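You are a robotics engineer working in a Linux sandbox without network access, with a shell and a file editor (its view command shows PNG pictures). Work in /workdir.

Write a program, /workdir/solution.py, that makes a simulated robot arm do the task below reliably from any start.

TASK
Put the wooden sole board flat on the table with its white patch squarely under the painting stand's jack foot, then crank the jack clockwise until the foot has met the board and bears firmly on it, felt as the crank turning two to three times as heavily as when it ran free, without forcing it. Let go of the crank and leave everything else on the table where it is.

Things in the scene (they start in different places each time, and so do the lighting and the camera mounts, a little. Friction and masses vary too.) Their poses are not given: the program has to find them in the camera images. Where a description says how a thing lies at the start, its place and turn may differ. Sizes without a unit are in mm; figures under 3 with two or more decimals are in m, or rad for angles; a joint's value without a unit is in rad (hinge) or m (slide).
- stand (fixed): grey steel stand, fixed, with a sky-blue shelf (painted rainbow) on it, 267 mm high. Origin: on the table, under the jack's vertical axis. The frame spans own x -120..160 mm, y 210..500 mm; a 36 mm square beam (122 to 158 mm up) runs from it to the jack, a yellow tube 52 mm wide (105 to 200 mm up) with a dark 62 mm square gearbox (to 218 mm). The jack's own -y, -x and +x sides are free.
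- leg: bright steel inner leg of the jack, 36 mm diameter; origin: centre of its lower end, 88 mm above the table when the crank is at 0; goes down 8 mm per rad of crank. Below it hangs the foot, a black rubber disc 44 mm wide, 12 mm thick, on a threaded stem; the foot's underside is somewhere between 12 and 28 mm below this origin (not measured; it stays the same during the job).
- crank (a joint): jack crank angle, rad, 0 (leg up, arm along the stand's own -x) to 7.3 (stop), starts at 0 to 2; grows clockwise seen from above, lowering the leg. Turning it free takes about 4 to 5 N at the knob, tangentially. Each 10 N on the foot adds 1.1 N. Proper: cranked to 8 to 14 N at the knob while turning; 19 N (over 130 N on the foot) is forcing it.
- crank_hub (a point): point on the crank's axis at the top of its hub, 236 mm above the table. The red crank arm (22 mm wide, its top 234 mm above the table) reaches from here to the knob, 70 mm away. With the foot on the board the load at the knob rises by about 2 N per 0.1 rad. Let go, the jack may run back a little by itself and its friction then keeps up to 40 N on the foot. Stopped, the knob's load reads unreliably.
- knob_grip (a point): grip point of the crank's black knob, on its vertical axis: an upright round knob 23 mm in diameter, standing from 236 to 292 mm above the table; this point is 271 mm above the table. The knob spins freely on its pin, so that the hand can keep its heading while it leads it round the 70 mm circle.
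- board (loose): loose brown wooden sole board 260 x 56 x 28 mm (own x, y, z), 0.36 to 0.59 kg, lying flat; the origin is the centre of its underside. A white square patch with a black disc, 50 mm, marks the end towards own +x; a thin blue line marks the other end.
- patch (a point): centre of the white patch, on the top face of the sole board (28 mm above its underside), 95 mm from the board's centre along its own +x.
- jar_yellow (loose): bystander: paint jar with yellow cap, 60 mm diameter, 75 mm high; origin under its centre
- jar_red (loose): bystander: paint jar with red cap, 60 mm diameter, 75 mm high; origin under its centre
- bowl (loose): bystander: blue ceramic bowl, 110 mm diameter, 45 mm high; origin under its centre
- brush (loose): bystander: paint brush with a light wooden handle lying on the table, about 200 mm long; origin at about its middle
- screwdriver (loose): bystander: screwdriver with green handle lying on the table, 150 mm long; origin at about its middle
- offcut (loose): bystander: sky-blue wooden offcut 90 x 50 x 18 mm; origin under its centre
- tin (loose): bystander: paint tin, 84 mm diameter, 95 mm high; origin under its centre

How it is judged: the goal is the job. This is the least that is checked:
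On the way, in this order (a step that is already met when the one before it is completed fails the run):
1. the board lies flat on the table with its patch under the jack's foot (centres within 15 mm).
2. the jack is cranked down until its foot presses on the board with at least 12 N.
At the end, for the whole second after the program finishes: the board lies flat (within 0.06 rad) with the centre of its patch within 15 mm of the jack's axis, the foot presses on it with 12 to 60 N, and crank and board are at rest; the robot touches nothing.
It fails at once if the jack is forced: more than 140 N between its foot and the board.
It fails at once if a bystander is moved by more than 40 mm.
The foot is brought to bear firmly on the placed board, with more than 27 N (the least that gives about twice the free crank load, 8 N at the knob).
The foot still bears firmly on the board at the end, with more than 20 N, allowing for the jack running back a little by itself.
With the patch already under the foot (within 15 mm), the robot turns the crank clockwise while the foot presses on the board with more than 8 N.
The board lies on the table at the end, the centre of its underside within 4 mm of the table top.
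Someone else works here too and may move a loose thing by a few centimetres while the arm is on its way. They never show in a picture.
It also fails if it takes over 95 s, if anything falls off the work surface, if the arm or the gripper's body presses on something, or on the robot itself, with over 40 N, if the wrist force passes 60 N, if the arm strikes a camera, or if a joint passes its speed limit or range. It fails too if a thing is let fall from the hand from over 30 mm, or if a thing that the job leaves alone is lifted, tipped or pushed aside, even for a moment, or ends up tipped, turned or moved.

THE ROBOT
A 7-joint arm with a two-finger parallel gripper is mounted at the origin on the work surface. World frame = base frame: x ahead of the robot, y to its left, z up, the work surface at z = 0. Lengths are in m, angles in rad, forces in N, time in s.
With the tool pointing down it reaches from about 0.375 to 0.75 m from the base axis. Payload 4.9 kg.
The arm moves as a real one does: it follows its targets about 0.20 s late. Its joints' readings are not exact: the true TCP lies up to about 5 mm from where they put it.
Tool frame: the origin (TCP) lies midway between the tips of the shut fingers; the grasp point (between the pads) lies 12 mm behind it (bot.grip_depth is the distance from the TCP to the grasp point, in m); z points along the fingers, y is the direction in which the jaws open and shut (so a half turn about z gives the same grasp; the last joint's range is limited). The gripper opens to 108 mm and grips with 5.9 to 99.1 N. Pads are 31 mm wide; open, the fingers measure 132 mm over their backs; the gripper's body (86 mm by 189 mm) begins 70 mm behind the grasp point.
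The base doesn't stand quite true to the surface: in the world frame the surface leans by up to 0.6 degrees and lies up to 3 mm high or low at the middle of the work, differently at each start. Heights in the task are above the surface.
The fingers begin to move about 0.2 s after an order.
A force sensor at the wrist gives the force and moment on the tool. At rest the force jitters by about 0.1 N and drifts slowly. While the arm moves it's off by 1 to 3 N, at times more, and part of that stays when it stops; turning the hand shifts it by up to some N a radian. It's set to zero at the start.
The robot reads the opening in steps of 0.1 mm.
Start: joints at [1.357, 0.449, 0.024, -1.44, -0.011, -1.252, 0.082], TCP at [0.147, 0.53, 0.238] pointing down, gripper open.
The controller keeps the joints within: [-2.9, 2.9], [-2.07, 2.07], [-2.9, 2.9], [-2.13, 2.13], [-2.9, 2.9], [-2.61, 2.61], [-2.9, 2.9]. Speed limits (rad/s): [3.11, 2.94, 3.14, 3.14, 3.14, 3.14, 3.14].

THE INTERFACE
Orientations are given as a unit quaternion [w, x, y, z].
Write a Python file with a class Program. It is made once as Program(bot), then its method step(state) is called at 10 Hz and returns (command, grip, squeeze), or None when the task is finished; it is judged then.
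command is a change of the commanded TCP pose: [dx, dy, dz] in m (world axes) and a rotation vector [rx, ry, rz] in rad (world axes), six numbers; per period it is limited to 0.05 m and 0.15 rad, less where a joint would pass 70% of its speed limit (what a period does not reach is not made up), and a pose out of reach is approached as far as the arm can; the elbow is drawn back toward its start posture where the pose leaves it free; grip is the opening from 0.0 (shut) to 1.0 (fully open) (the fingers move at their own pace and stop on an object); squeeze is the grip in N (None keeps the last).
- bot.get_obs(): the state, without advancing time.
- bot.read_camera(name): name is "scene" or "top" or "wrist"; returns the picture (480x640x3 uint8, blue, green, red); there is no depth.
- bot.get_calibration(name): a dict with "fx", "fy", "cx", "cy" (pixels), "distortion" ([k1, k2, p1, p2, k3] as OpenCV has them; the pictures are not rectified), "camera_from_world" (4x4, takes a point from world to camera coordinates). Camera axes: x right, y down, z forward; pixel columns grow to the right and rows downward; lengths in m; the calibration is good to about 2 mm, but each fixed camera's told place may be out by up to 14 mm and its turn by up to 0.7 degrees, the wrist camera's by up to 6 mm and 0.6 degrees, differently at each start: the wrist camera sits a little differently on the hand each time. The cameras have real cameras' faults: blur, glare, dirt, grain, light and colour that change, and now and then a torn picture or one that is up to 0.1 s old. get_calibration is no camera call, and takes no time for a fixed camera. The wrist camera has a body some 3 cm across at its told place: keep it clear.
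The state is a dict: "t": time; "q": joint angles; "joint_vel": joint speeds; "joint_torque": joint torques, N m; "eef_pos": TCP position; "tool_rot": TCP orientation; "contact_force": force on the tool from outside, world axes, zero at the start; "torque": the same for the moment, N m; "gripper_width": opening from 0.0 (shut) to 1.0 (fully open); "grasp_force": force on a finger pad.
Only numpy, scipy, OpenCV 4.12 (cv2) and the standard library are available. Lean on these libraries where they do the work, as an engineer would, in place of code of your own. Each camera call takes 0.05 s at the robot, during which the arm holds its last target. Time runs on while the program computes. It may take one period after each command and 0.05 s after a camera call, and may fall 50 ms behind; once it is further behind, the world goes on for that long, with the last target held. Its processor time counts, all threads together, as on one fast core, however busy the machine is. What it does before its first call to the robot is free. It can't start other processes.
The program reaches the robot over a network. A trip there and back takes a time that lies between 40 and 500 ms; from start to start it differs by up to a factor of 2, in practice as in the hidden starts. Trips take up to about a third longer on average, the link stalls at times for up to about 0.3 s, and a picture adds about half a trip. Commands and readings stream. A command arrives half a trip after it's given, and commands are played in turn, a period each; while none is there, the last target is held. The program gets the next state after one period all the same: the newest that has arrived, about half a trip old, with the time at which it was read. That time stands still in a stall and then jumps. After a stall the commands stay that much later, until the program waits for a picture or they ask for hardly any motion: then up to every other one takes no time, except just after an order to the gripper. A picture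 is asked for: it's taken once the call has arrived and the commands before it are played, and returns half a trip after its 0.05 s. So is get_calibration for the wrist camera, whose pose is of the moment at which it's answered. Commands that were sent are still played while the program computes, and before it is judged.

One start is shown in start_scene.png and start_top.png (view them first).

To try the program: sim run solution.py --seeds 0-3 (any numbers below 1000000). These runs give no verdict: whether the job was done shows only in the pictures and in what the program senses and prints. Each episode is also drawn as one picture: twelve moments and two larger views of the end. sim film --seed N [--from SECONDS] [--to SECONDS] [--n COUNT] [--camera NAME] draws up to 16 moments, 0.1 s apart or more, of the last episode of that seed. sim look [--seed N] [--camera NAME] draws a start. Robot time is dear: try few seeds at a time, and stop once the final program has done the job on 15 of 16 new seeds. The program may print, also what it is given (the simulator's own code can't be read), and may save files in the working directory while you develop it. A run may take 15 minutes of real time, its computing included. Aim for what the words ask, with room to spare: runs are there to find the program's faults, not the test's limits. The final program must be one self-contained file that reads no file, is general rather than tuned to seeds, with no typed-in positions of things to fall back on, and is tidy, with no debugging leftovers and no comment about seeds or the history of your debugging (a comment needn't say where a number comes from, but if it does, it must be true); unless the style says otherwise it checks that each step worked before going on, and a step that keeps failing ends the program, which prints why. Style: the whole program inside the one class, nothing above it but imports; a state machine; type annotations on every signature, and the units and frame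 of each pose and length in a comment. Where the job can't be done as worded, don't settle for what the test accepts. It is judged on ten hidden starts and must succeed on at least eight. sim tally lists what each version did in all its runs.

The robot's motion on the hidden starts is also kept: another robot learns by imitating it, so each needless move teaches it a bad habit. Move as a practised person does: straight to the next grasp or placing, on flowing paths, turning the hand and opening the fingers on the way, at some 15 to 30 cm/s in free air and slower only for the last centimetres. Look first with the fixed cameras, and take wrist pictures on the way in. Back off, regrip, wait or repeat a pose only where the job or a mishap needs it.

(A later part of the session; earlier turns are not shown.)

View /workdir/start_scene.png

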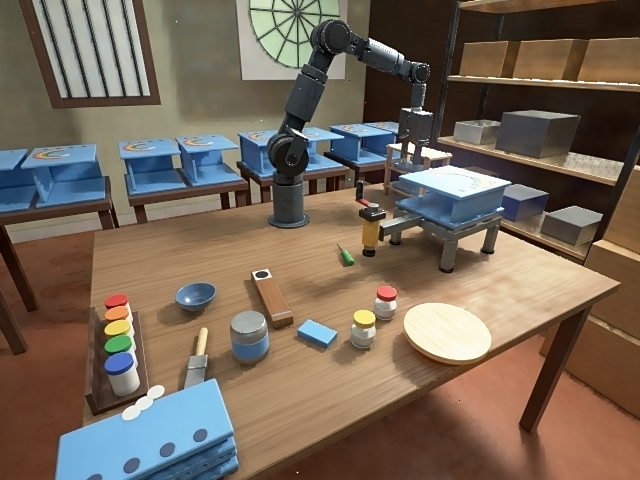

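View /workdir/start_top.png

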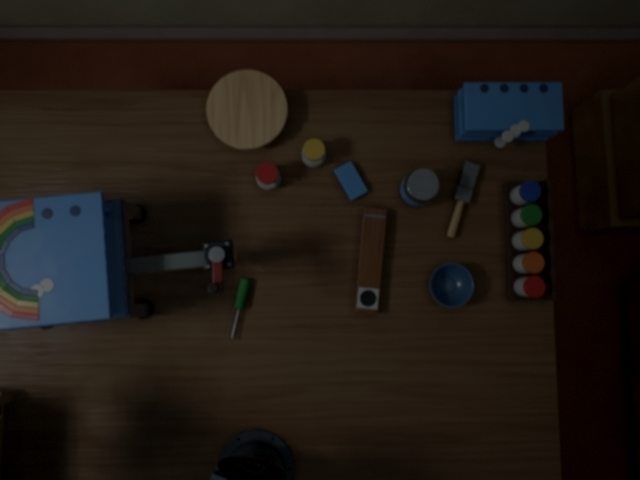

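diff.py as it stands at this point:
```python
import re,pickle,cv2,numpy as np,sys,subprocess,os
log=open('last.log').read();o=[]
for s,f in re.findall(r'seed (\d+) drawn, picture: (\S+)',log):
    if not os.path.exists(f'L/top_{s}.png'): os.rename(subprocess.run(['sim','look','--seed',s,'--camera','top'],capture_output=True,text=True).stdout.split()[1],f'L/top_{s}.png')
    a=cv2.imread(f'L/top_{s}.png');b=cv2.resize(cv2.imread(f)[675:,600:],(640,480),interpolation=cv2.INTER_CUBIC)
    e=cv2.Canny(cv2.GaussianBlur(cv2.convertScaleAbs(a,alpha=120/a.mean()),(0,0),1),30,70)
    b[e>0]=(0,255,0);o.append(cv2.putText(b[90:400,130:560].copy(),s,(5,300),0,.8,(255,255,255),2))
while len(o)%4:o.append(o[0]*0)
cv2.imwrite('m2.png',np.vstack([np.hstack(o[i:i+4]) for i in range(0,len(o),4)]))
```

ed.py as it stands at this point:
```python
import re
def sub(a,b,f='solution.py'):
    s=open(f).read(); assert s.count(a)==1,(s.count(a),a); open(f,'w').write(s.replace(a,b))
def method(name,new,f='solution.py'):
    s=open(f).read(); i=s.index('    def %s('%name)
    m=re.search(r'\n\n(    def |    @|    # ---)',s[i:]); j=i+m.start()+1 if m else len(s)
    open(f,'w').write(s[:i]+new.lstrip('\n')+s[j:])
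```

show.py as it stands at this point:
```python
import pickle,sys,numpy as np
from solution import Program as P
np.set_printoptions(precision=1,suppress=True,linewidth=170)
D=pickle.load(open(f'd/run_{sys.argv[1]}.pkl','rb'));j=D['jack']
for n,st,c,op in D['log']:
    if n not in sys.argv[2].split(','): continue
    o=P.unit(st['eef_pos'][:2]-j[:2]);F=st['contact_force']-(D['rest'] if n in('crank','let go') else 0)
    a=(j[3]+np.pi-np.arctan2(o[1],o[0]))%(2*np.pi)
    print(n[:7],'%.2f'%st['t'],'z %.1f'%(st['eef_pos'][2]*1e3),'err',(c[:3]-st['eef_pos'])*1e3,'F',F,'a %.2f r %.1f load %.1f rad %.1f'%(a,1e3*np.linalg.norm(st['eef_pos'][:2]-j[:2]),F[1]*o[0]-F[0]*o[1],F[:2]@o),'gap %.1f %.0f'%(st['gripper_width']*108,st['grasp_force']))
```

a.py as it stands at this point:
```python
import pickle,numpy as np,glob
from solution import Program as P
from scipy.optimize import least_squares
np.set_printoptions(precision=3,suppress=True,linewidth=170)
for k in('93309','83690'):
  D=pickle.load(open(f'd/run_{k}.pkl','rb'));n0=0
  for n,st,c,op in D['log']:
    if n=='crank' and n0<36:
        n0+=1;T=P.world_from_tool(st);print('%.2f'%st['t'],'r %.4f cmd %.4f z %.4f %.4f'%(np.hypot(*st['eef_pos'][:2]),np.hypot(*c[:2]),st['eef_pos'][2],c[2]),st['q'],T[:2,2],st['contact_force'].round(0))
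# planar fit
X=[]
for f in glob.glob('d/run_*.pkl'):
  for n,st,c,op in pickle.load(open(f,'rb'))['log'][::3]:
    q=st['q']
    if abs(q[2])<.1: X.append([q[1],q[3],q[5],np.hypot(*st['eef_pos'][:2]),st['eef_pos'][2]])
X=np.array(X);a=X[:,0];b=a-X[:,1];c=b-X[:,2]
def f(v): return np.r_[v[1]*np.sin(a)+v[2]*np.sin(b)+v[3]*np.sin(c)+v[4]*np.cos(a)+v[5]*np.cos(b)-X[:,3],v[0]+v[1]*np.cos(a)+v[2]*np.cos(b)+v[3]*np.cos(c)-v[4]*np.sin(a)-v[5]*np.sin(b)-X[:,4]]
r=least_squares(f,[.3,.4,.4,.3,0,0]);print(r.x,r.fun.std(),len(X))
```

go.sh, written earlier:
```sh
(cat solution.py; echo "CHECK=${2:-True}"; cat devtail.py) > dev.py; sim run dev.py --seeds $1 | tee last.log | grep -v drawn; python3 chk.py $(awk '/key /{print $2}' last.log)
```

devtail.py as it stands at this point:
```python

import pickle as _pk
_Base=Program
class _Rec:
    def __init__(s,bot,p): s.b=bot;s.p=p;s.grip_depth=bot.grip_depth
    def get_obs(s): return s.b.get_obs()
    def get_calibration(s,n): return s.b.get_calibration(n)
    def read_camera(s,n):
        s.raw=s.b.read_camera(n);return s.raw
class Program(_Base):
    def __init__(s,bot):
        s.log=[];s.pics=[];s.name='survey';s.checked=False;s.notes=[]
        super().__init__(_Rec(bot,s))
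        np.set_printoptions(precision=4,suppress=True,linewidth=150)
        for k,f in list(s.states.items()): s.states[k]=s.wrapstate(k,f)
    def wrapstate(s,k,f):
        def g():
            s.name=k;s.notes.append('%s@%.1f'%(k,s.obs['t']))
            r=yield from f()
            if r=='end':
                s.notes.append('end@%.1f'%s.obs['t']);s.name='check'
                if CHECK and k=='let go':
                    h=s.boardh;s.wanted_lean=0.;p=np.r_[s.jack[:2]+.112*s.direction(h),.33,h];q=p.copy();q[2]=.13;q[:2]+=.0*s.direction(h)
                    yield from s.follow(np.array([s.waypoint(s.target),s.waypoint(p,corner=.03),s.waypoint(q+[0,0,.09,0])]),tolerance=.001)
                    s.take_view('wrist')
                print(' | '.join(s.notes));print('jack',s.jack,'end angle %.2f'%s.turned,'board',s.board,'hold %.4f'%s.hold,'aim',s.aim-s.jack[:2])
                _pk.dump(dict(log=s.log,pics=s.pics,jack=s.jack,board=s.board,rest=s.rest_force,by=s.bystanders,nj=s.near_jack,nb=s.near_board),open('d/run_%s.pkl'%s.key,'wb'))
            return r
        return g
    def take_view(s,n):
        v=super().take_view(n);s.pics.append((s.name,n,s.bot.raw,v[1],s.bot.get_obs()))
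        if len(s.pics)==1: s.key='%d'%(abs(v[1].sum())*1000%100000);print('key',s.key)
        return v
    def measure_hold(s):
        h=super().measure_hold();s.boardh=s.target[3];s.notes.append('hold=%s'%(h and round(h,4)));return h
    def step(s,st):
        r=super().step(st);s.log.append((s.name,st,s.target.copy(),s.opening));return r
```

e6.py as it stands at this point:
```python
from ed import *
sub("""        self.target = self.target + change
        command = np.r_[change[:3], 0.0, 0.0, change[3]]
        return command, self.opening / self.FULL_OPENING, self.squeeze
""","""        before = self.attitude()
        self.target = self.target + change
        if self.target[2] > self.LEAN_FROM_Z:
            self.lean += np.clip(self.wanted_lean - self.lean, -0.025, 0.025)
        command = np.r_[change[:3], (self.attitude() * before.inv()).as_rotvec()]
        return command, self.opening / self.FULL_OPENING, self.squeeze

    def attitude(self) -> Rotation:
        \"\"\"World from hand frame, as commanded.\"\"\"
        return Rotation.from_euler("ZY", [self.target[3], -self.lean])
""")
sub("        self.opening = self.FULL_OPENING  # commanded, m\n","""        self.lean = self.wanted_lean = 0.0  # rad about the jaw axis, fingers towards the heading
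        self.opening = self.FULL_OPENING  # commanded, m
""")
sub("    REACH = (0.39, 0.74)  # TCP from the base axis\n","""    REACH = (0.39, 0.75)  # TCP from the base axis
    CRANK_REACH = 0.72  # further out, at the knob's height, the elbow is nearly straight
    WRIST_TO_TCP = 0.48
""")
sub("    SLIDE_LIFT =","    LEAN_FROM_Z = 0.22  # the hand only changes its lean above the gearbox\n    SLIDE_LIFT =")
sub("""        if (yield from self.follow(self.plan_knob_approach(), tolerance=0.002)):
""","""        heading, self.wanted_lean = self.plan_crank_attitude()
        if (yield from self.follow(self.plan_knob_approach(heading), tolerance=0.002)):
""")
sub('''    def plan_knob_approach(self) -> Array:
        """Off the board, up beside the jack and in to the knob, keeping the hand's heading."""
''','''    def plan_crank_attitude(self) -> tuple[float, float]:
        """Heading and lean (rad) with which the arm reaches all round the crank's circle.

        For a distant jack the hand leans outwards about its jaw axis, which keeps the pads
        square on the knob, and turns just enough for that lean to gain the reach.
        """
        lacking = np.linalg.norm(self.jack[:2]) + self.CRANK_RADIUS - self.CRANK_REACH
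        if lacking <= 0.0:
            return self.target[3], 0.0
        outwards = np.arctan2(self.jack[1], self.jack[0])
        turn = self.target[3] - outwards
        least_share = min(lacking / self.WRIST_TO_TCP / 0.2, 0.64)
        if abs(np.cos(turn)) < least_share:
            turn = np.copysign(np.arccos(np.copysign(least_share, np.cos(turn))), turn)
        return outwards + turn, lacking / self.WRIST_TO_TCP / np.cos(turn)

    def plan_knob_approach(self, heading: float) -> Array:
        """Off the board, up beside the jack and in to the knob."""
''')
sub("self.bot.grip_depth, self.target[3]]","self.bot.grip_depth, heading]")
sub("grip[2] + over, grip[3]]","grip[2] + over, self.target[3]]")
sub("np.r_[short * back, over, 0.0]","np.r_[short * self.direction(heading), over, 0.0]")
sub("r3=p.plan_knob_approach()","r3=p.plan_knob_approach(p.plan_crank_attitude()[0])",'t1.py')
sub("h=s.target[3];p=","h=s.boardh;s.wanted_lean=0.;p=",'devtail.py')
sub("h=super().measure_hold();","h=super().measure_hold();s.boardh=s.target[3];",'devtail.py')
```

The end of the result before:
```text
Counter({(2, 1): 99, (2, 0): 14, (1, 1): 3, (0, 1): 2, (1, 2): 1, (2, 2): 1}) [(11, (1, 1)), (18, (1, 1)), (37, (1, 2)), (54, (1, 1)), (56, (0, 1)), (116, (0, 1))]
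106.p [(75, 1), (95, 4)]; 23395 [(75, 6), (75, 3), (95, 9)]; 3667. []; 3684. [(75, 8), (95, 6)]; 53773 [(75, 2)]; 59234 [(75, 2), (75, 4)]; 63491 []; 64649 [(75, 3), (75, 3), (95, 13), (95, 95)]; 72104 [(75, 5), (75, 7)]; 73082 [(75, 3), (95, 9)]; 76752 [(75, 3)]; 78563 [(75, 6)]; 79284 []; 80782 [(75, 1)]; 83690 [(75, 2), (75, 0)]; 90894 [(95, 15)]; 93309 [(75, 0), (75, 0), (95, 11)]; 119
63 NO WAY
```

```bash
cd /workdir; sim run solution.py --seeds 2000-2007 | tee last.log | grep -v drawn; python3 diff.py; cat > endv.py <<'E'
import re,cv2,numpy as np,subprocess
log=open('last.log').read();o=[]
for s,T in re.findall(r'seed (\d+): ran \(([\d.]+) s',log):
    T=float(T);f=subprocess.run(['sim','film','--seed',s,'--from','%.1f'%(T-.2),'--to','%.1f'%(T-.1),'--n','1','--camera','scene'],capture_output=True,text=True).stdout.split()[1]
    a=cv2.imread(f)[110:290,260:440];a=cv2.resize(cv2.convertScaleAbs(a,alpha=120/a.mean()),(450,450),interpolation=cv2.INTER_CUBIC)
    w=cv2.imread(re.search(r'seed %s drawn, picture: (\S+)'%s,log)[1])[675:985,145:455];w=cv2.resize(w,(450,450),interpolation=cv2.INTER_CUBIC)
    o.append(cv2.putText(np.hstack([a,w]),s,(5,30),0,1,(0,255,0),2))
cv2.imwrite('m.png',np.vstack([np.hstack(o[i:i+2]) for i in range(0,len(o),2)]))
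E
python3 endv.py
```

View /workdir/m.png

View /workdir/m2.png

```text
seed 2000: ran (26.97 s, 0.37 s of it while the program computed)
  peaks (forces smoothed over 0.04 s; joint_speed as a share of its limit): {'wrist_N': 13.82, 'joint_speed': 0.34}; upsets: ['board was moved 18 mm at 4.8 s']
  printed:
    Knob load: 3.9 N running free, 9.3 N on the board.
seed 2001: ran (27.24 s, 0.45 s of it while the program computed)
  peaks (forces smoothed over 0.04 s; joint_speed as a share of its limit): {'wrist_N': 12.42, 'joint_speed': 0.34}
  printed:
    Knob load: 3.6 N running free, 9.0 N on the board.
seed 2002: ran (31.08 s, 0.37 s of it while the program computed)
  peaks (forces smoothed over 0.04 s; joint_speed as a share of its limit): {'wrist_N': 39.2, 'joint_speed': 0.34}
  printed:
    Knob load: 3.9 N running free, 9.4 N on the board.
seed 2003: stopped at 22.00 s: the force at the wrist passed 60 N (22.0 s, 0.4 s of it while the program computed)
  peaks (forces smoothed over 0.04 s; joint_speed as a share of its limit): {'wrist_N': 60.63, 'joint_speed': 0.53}
seed 2004: ran (30.05 s, 0.41 s of it while the program computed)
  peaks (forces smoothed over 0.04 s; joint_speed as a share of its limit): {'wrist_N': 32.84, 'joint_speed': 0.33}; upsets: ['board was moved 35 mm at 5.7 s']
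  printed:
    Giving up: the crank jams at 6.0 rad.
seed 2005: ran (27.76 s, 0.34 s of it while the program computed)
  peaks (forces smoothed over 0.04 s; joint_speed as a share of its limit): {'wrist_N': 17.71, 'joint_speed': 0.37}; upsets: ['board was moved 27 mm at 5.3 s']
  printed:
    Knob load: 3.4 N running free, 9.0 N on the board.
seed 2006: ran (27.25 s, 0.38 s of it while the program computed)
  peaks (forces smoothed over 0.04 s; joint_speed as a share of its limit): {'wrist_N': 28.81, 'joint_speed': 0.38}; upsets: ['board was moved 24 mm at 5.2 s']
  printed:
    Knob load: 3.9 N running free, 9.7 N on the board.
seed 2007: ran (26.24 s, 0.44 s of it while the program computed)
  peaks (forces smoothed over 0.04 s; joint_speed as a share of its limit): {'wrist_N': 17.92, 'joint_speed': 0.37}; upsets: ['board was moved 34 mm at 5.5 s']
  printed:
    Knob load: 3.8 N running free, 9.2 N on the board.
8 run
Traceback (most recent call last):
  File "/workdir/endv.py", line 8, in <module>
    cv2.imwrite('m.png',np.vstack([np.hstack(o[i:i+2]) for i in range(0,len(o),2)]))
                        ~~~~~~~~~^^^^^^^^^^^^^^^^^^^^^^^^^^^^^^^^^^^^^^^^^^^^^^^^^^
ValueError: all the input array dimensions except for the concatenation axis must match exactly, but along dimension 1, the array at index 0 has size 1800 and the array at index 3 has size 900
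```

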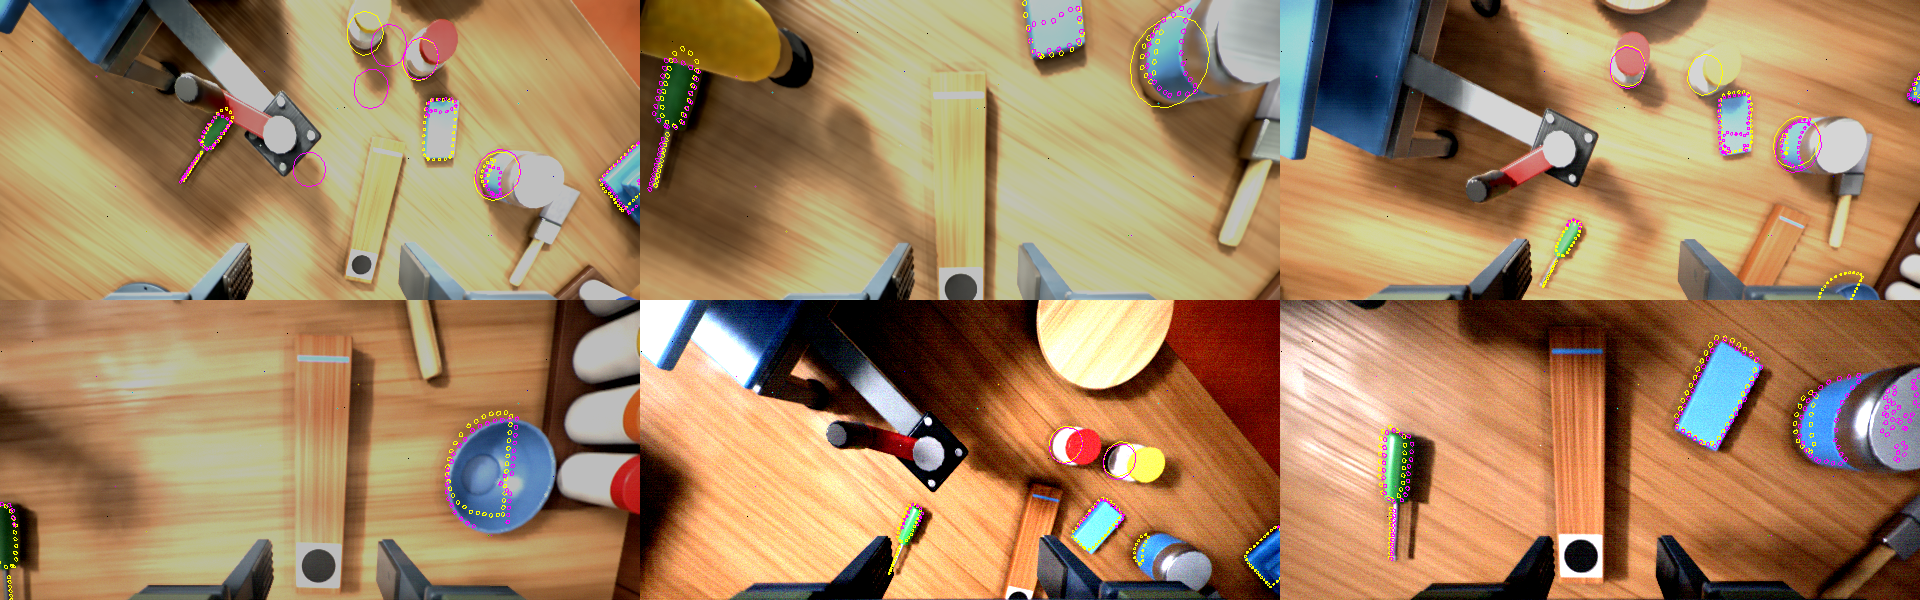

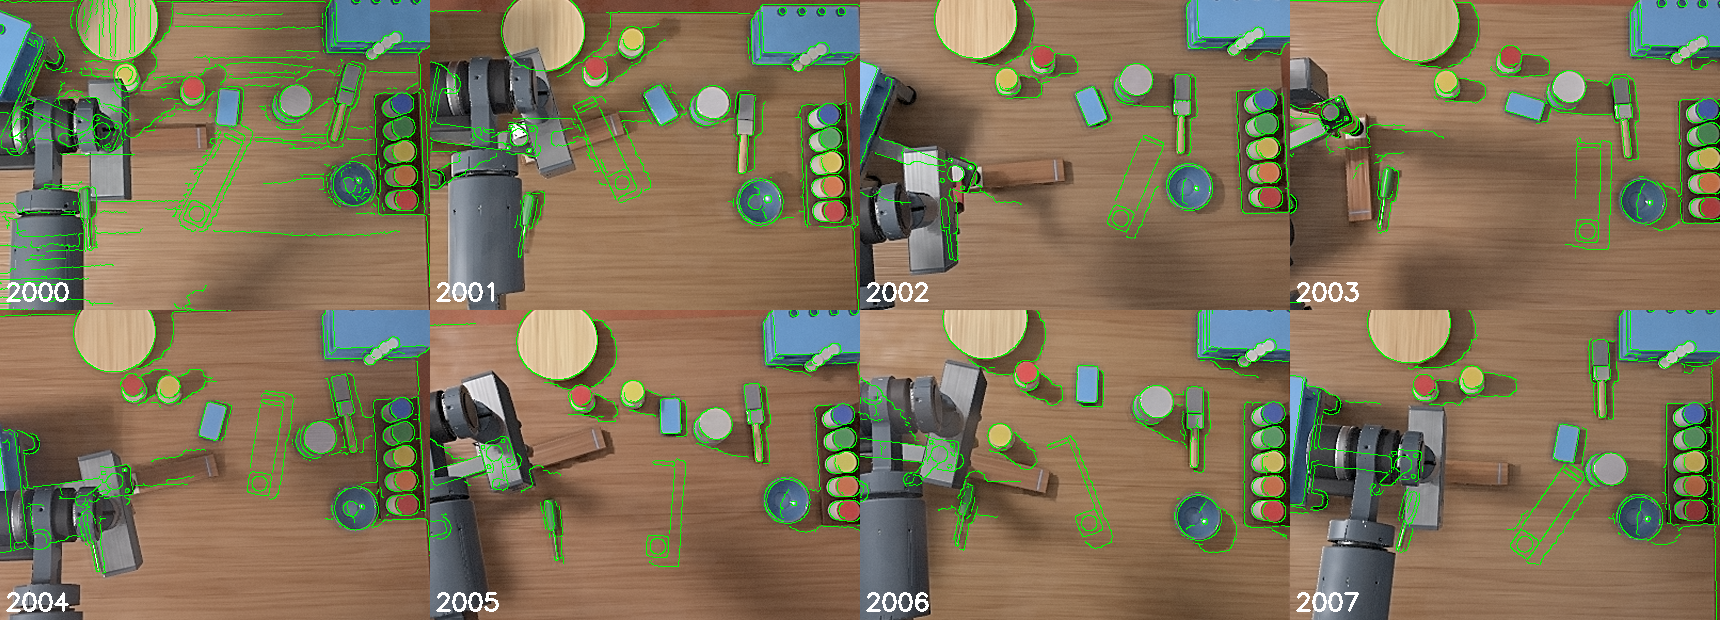

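```bash
cd /workdir; python3 - <<'E'
from ed import *
sub("s.opening));return r","s.opening))\n        if DUMP and st['t']>DUMP: _pk.dump(dict(log=s.log,pics=[],jack=s.jack,board=s.board,rest=s.rest_force),open('d/part_%s.pkl'%s.key,'wb'))\n        return r",'devtail.py')
sub('echo "CHECK=${2:-True}"','echo "CHECK=${2:-True};DUMP=${3:-0}"','go.sh')
E
sim film --seed 2003 --from 12 --to 22 --n 16; bash go.sh 2002,2004,2006 False
```

```text
picture: /workdir/pics/part_11_2003.png
seed 2002: ran (31.08 s, 0.43 s of it while the program computed)
  peaks (forces smoothed over 0.04 s; joint_speed as a share of its limit): {'wrist_N': 39.17, 'joint_speed': 0.34}
  printed:
    key 79326
    Knob load: 3.9 N running free, 9.4 N on the board.
    look at jack@0.0 | look at board@3.5 | reach for board@6.0 | grip board@7.7 | hold=0.1196 | carry board@8.3 | set board down@12.4 | hold=0.1194 | grip knob@15.5 | crank@19.7 | let go@28.2 | end@29.6
    jack [ 0.4923  0.0332  0.0002 -0.3645  1.3947] end angle 5.85 board [ 0.3893 -0.328   0.0018 -0.4356] hold 0.1194 aim [0. 0.]
seed 2004: ran (30.05 s, 0.41 s of it while the program computed)
  peaks (forces smoothed over 0.04 s; joint_speed as a share of its limit): {'wrist_N': 32.84, 'joint_speed': 0.33}; upsets: ['board was moved 35 mm at 5.7 s']
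  printed:
    key 65418
    Giving up: the crank jams at 6.0 rad.
    look at jack@0.0 | look at board@4.2 | reach for board@6.6 | grip board@8.5 | hold=0.1198 | carry board@9.1 | set board down@12.9 | hold=0.1197 | grip knob@15.3 | crank@19.1 | end@28.7
    jack [ 0.5022 -0.0026 -0.0018  0.1084  2.0595] end angle 6.01 board [ 0.498  -0.2954  0.0024 -0.207 ] hold 0.1197 aim [0. 0.]
seed 2006: ran (27.25 s, 0.37 s of it while the program computed)
  peaks (forces smoothed over 0.04 s; joint_speed as a share of its limit): {'wrist_N': 19.01, 'joint_speed': 0.38}; upsets: ['board was moved 24 mm at 5.2 s']
  printed:
    key 4919
    Knob load: 3.9 N running free, 9.6 N on the board.
    look at jack@0.0 | look at board@3.9 | reach for board@6.0 | grip board@7.9 | hold=0.1183 | carry board@8.5 | set board down@13.3 | hold=0.1184 | grip knob@15.7 | crank@19.8 | let go@24.4 | end@25.8
    jack [ 0.5322  0.0775 -0.0052 -0.1003  2.4528] end angle 4.26 board [ 0.4086 -0.2298 -0.0026  0.3956] hold 0.1184 aim [0. 0.]
3 run
79326 loads [ 3.9  3.6  3.4  3.8  3.9  4.   3.8  3.6  3.6  4.6  5.2  6.4  6.8  7.6  8.8  9.4 10.1  9.6  7.2  7.2] maxrad 4.9 maxz 6.3 end 5.89
    [1.8, 2.0, 1.9, 1.1, 5.3, 38.4, 1.8, 9.4, 10.2]
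65418 loads [ 3.4  3.5  3.7  3.2  3.7  4.3  4.1  3.5  3.7  3.3  3.6  3.8  4.7  5.5  6.4 10.3 15.2 18.5 14.8  9.5] maxrad 5.2 maxz 8.9 end 6.03
    [2.3, 1.8, 1.6, 0.7, 6.1, 33.3, 5.6, 20.2]
4919 loads [4.7 4.3 3.7 3.6 4.3 5.6 6.8 7.4 8.  8.6 8.7 8.6 8.8 9.  9.3 9.6 9.6 9.6 9.3 9.2] maxrad 4.1 maxz 9.1 end 4.27
    [1.7, 3.1, 1.7, 0.6, 6.0, 18.2, 1.5, 11.6, 10.3]
```

```bash
cd /workdir; python3 show.py 79326 "set board down" | cut -c1-72; python3 show.py 65418 "set board down" | cut -c1-72; python3 show.py 65418 "crank" | tail -32; cat > a.py <<'E'
import pickle,numpy as np
np.set_printoptions(precision=2,suppress=True,linewidth=170)
D=pickle.load(open('d/run_65418.pkl','rb'))
L=[x for x in D['log'] if x[0]=='crank']
for n,st,c,op in L[-30:-12]: print(st['q'],st['torque'])
E
python3 a.py
```

View /workdir/pics/part_11_2003.png

```text
set boa 12.39 z 26.2 err [-0.3  1.1 -1.4] F [ 0.1  0.1 -4.2] a 4.27 r 12
set boa 12.49 z 26.2 err [-0.2  0.2 -2.4] F [ 0.   0.3 -4.1] a 4.27 r 11
set boa 12.59 z 26.1 err [-0.1  0.  -3. ] F [-0.2  0.1 -4.1] a 4.28 r 11
set boa 12.69 z 26.1 err [-0.1  0.1 -3. ] F [-0.1  0.1 -4.1] a 4.28 r 11
set boa 12.79 z 26.1 err [-0.1  0.1 -3. ] F [ 0.1  0.  -3.9] a 4.28 r 11
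set boa 12.89 z 25.6 err [-0.1  0.  -3. ] F [ 0.1 -0.3 -4.1] a 4.27 r 11
set boa 12.99 z 24.9 err [-0.1 -0.  -3. ] F [ 0.2 -0.2 -3.9] a 4.28 r 11
set boa 13.08 z 24.3 err [-0.2 -0.  -3. ] F [ 0.3 -0.1 -4. ] a 4.27 r 11
set boa 13.18 z 23.7 err [-0.1 -0.  -3. ] F [ 0.2 -0.1 -4. ] a 4.28 r 11
set boa 13.28 z 23.3 err [ 0.1 -0.  -3. ] F [ 0.2 -0.2 -4. ] a 4.28 r 11
set boa 13.38 z 23.1 err [ 0. -0. -3.] F [ 0.2 -0.4 -4.1] a 4.28 r 119.5
set boa 13.48 z 22.7 err [-0.1 -0.  -3. ] F [ 0.4 -0.3 -4.2] a 4.28 r 11
set boa 13.59 z 22.1 err [-0.1 -0.1 -3. ] F [ 0.4 -0.1 -4.1] a 4.28 r 11
set boa 13.69 z 21.6 err [-0.1 -0.1 -3. ] F [ 0.2  0.2 -4.2] a 4.28 r 11
set boa 13.79 z 21.1 err [-0.1 -0.  -3. ] F [ 0.2  0.  -4.1] a 4.28 r 11
set boa 13.89 z 20.7 err [-0.1 -0.  -3. ] F [ 0.1  0.  -4. ] a 4.28 r 11
set boa 13.98 z 20.3 err [-0.1 -0.1 -3. ] F [ 0.4  0.3 -4.1] a 4.28 r 11
set boa 14.09 z 19.8 err [-0.1 -0.1 -3. ] F [ 0.2  0.2 -4.3] a 4.28 r 11
set boa 14.18 z 19.5 err [-0.1 -0.1 -3. ] F [ 0.3  0.2 -4.2] a 4.28 r 11
set boa 14.29 z 19.0 err [-0.1 -0.1 -3. ] F [ 0.2  0.  -4.3] a 4.27 r 11
set boa 14.38 z 18.7 err [-0.2 -0.1 -3. ] F [ 0.2 -0.  -4.5] a 4.27 r 11
set boa 14.49 z 18.3 err [-0.2 -0.1 -3. ] F [ 0.3  0.2 -4.2] a 4.27 r 11
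set boa 14.59 z 17.9 err [-0.3 -0.  -3. ] F [ 0.4  0.  -4.2] a 4.27 r 11
set boa 14.68 z 17.6 err [-0.3 -0.  -3. ] F [ 0.1 -0.1 -3.8] a 4.27 r 11
set boa 14.79 z 17.4 err [-0.3  0.   0. ] F [-4.2  2.7 18.6] a 4.27 r 11
set boa 14.89 z 17.4 err [-0.5  0.1  0. ] F [-5.7  3.6 26.5] a 4.27 r 11
set boa 14.99 z 17.4 err [-0.4  0.1  0. ] F [-6.8  4.2 31.8] a 4.27 r 11
set boa 15.09 z 17.4 err [-0.5  0.1  0.1] F [-8.2  4.9 37.2] a 4.27 r 11
set boa 15.18 z 17.4 err [-0.5  0.1  0. ] F [-7.6  4.4 33.7] a 4.27 r 11
set boa 15.29 z 17.4 err [-0.5  0.1 -0. ] F [-2.5  1.3 11.1] a 4.27 r 11
set boa 15.39 z 17.5 err [-0.5  0.1 -0.1] F [ 0.6 -0.4  0.1] a 4.27 r 11
set boa 12.93 z 26.9 err [-0.6  1.1 -1.5] F [-0.5  0.  -4.2] a 4.62 r 12
set boa 13.03 z 26.7 err [-0.3  0.4 -2.4] F [-0.6  0.1 -4.7] a 4.62 r 12
set boa 13.11 z 26.7 err [-0.2  0.1 -3. ] F [-0.3 -0.  -4.8] a 4.62 r 11
set boa 13.24 z 26.5 err [-0.1 -0.  -3. ] F [-0.5 -0.1 -4.5] a 4.62 r 11
set boa 13.33 z 26.0 err [-0.1  0.  -3. ] F [-0.4 -0.2 -4.5] a 4.62 r 11
set boa 13.43 z 25.2 err [-0.1  0.  -3. ] F [-0.5 -0.3 -4.6] a 4.62 r 11
set boa 13.53 z 24.5 err [-0.  0. -3.] F [-0.4 -0.4 -4.4] a 4.62 r 119.8
set boa 13.62 z 24.0 err [ 0. -0. -3.] F [-0.4 -0.4 -4.4] a 4.63 r 119.8
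set boa 13.74 z 23.4 err [-0. -0. -3.] F [-0.6 -0.2 -4.2] a 4.62 r 119.8
set boa 13.83 z 22.9 err [-0.1 -0.  -3. ] F [-0.4 -0.2 -3.8] a 4.62 r 11
set boa 13.93 z 22.3 err [-0.1 -0.  -3. ] F [-0.4 -0.4 -4.1] a 4.62 r 11
set boa 14.03 z 21.7 err [-0.1 -0.  -3. ] F [-0.5 -0.3 -4.3] a 4.62 r 11
set boa 14.13 z 21.2 err [-0.1 -0.  -3. ] F [-0.6 -0.3 -4.2] a 4.62 r 11
set boa 14.23 z 20.6 err [-0.1 -0.1 -3. ] F [-0.4 -0.  -4.6] a 4.62 r 11
set boa 14.34 z 20.0 err [-0.1 -0.  -3. ] F [-0.3 -0.2 -4.1] a 4.62 r 11
set boa 14.43 z 19.6 err [-0.1 -0.  -3. ] F [-0.3  0.  -4.2] a 4.62 r 11
set boa 14.53 z 19.1 err [-0.2 -0.  -3. ] F [-0.4 -0.2 -4.4] a 4.62 r 11
set boa 14.64 z 18.7 err [-0.3  0.  -3. ] F [-0.4 -0.4 -3. ] a 4.62 r 11
set boa 14.74 z 18.5 err [-0.2  0.   0. ] F [-5.9  3.4 21.3] a 4.62 r 11
set boa 14.84 z 18.4 err [-0.2  0.   0. ] F [-6.7  3.9 26.4] a 4.62 r 11
set boa 14.93 z 18.4 err [-0.2  0.   0. ] F [-8.   4.5 32. ] a 4.62 r 11
set boa 15.04 z 18.5 err [-0.3  0.1 -0. ] F [-5.4  2.8 19.8] a 4.62 r 11
set boa 15.13 z 18.5 err [-0.2  0.  -0.1] F [-2.   0.7  6.8] a 4.62 r 11
set boa 15.24 z 18.5 err [-0.3  0.  -0. ] F [-0.1 -0.1 -0.1] a 4.62 r 11
crank 25.46 z 257.5 err [-8.1  4.9 -0.3] F [ 2.6 -3.1  3.3] a 5.38 r 70.2 load 3.9 rad 1.2 gap 23.2 35
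crank 25.57 z 257.6 err [-7.6  4.9 -0.3] F [ 2.8 -2.4  2.7] a 5.42 r 70.3 load 3.6 rad 0.5 gap 23.2 35
crank 25.68 z 257.6 err [-7.5  5.2 -0.3] F [ 3.3 -2.   2.2] a 5.46 r 70.3 load 3.9 rad -0.4 gap 23.2 35
crank 25.76 z 257.6 err [-7.6  5.7 -0.3] F [ 3.3 -1.3  1.9] a 5.49 r 70.3 load 3.4 rad -1.0 gap 23.2 35
crank 25.87 z 257.6 err [-7.2  5.9 -0.3] F [ 3.9 -0.9  1.5] a 5.52 r 70.3 load 3.5 rad -1.8 gap 23.2 35
crank 25.97 z 257.6 err [-6.9  6.2 -0.3] F [ 4.6 -0.4  0.7] a 5.56 r 70.4 load 3.7 rad -2.8 gap 23.2 35
crank 26.07 z 257.6 err [-6.6  6.6 -0.3] F [ 4.8  0.4 -0.3] a 5.60 r 70.4 load 3.2 rad -3.6 gap 23.2 35
crank 26.17 z 257.6 err [-6.3  6.9 -0.3] F [ 5.2 -0.3 -0. ] a 5.63 r 70.4 load 3.7 rad -3.6 gap 23.2 35
crank 26.27 z 257.6 err [-6.   7.2 -0.3] F [ 5.4 -0.9  0. ] a 5.67 r 70.4 load 4.3 rad -3.5 gap 23.2 35
crank 26.37 z 257.6 err [-5.6  7.4 -0.3] F [ 5.3 -0.9  0.3] a 5.70 r 70.4 load 4.1 rad -3.5 gap 23.2 35
crank 26.48 z 257.6 err [-5.1  7.5 -0.3] F [ 5.  -0.7 -0. ] a 5.74 r 70.4 load 3.5 rad -3.5 gap 23.2 35
crank 26.57 z 257.6 err [-4.9  7.9 -0.3] F [ 4.7 -1.2  0.4] a 5.77 r 70.4 load 3.7 rad -3.2 gap 23.2 35
crank 26.68 z 257.6 err [-4.4  7.9 -0.3] F [ 4.5 -1.   0.3] a 5.81 r 70.4 load 3.3 rad -3.3 gap 23.2 35
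crank 26.77 z 257.6 err [-4.   8.1 -0.3] F [ 4.4 -1.6 -0.2] a 5.85 r 70.4 load 3.6 rad -3.0 gap 23.2 35
crank 26.88 z 257.6 err [-3.7  8.4 -0.3] F [ 4.4 -1.9 -0.8] a 5.88 r 70.4 load 3.8 rad -2.9 gap 23.2 35
crank 26.97 z 257.6 err [-3.5  8.8 -0.3] F [ 4.4 -3.  -0.8] a 5.92 r 70.4 load 4.7 rad -2.6 gap 23.2 35
crank 27.07 z 257.6 err [-3.2  9.2 -0.3] F [ 4.6 -3.9 -1.3] a 5.95 r 70.4 load 5.5 rad -2.5 gap 23.2 35
crank 27.16 z 257.6 err [-2.4  7.9 -0.3] F [ 5.  -4.8 -1.8] a 5.98 r 70.4 load 6.4 rad -2.6 gap 23.2 35
crank 27.27 z 257.7 err [-1.   4.5 -0.4] F [ 6.3 -8.5 -3.1] a 6.01 r 70.4 load 10.3 rad -2.7 gap 23.2 35
crank 27.35 z 257.7 err [0. 0. 0.] F [  8.3 -13.1  -5.4] a 6.02 r 70.4 load 15.2 rad -3.0 gap 23.2 35
crank 27.47 z 257.8 err [ 0.2 -0.6 -0. ] F [  9.3 -16.3  -7.3] a 6.03 r 70.4 load 18.5 rad -2.9 gap 23.2 35
crank 27.57 z 257.8 err [ 0.2 -0.5 -0. ] F [ 10.1 -12.   -8.7] a 6.03 r 70.4 load 14.8 rad -5.2 gap 23.2 35
crank 27.66 z 257.8 err [ 0.2 -0.4 -0.1] F [ 7.8 -7.1 -8.9] a 6.03 r 70.4 load 9.5 rad -4.7 gap 23.2 35
crank 27.77 z 257.8 err [ 0.1 -0.2 -0.1] F [ 6.7 -4.1 -6.3] a 6.02 r 70.4 load 6.3 rad -4.8 gap 23.8 9
crank 27.88 z 257.9 err [ 1.6 -0.6  2.4] F [-0.5 -0.   0.5] a 6.04 r 71.7 load -0.2 rad 0.5 gap 34.4 0
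crank 27.96 z 258.2 err [ 1.2 -0.3  9.4] F [ 0.  -0.1  0.7] a 6.03 r 71.5 load 0.1 rad 0.0 gap 45.0 0
crank 28.07 z 258.4 err [ 0.7  0.  21.4] F [-0.2 -0.1  0.1] a 6.02 r 71.1 load 0.0 rad 0.2 gap 60.5 0
crank 28.17 z 259.6 err [ 0.3  0.1 36.1] F [-0.1 -0.3 -0.4] a 6.02 r 70.7 load 0.2 rad 0.2 gap 72.1 0
crank 28.27 z 263.8 err [ 0.4  0.  44.1] F [-0.5 -0.1 -1. ] a 6.02 r 70.8 load -0.0 rad 0.5 gap 75.6 0
crank 28.36 z 272.0 err [ 0.3 -0.1 43.2] F [-0.5  0.2 -0.6] a 6.02 r 70.6 load -0.4 rad 0.4 gap 75.9 0
crank 28.47 z 285.8 err [-0.1 -0.4 31.9] F [-1.  -0.1 -0.3] a 6.02 r 70.1 load -0.2 rad 1.0 gap 76.0 0
crank 28.57 z 298.7 err [-0.4 -0.6 19. ] F [ 0.4 -0.7  0.7] a 6.02 r 69.8 load 0.8 rad -0.2 gap 76.0 0
[-0.01  0.27 -0.04 -1.65  0.01 -1.22  1.32] [-0.5  -0.64 -0.  ]
[-0.01  0.27 -0.04 -1.66  0.01 -1.22  1.32] [-0.37 -0.75 -0.01]
[-0.01  0.26 -0.04 -1.66  0.01 -1.22  1.33] [-0.22 -0.88 -0.  ]
[-0.    0.26 -0.04 -1.67  0.01 -1.21  1.33] [-0.1  -1.02 -0.02]
[ 0.    0.26 -0.04 -1.67  0.01 -1.21  1.33] [ 0.01 -1.14 -0.01]
[ 0.01  0.25 -0.04 -1.68  0.01 -1.21  1.34] [-0.06 -1.14 -0.  ]
[ 0.01  0.25 -0.04 -1.68  0.01 -1.21  1.34] [-0.12 -1.11 -0.01]
[ 0.02  0.24 -0.04 -1.69  0.01 -1.21  1.35] [-0.19 -1.08 -0.01]
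[ 0.02  0.24 -0.04 -1.69  0.01 -1.21  1.35] [-0.26 -1.05 -0.01]
[ 0.03  0.24 -0.04 -1.7   0.01 -1.21  1.36] [-0.3  -1.04 -0.02]
[ 0.03  0.23 -0.04 -1.7   0.01 -1.21  1.36] [-0.35 -1.01 -0.01]
[ 0.04  0.23 -0.04 -1.7   0.01 -1.21  1.37] [-0.38 -1.01 -0.  ]
[ 0.04  0.23 -0.04 -1.71  0.01 -1.21  1.37] [-0.43 -0.96 -0.  ]
[ 0.05  0.23 -0.05 -1.71  0.01 -1.2   1.38] [-0.64 -0.98  0.01]
[ 0.05  0.22 -0.05 -1.72  0.01 -1.2   1.38] [-0.87 -1.04 -0.  ]
[ 0.06  0.22 -0.05 -1.72  0.01 -1.2   1.39] [-1.12 -1.1   0.  ]
[ 0.06  0.22 -0.05 -1.72  0.01 -1.2   1.39] [-1.94 -1.37  0.  ]
[ 0.07  0.22 -0.05 -1.72  0.01 -1.2   1.4 ] [-2.98 -1.8   0.01]
```

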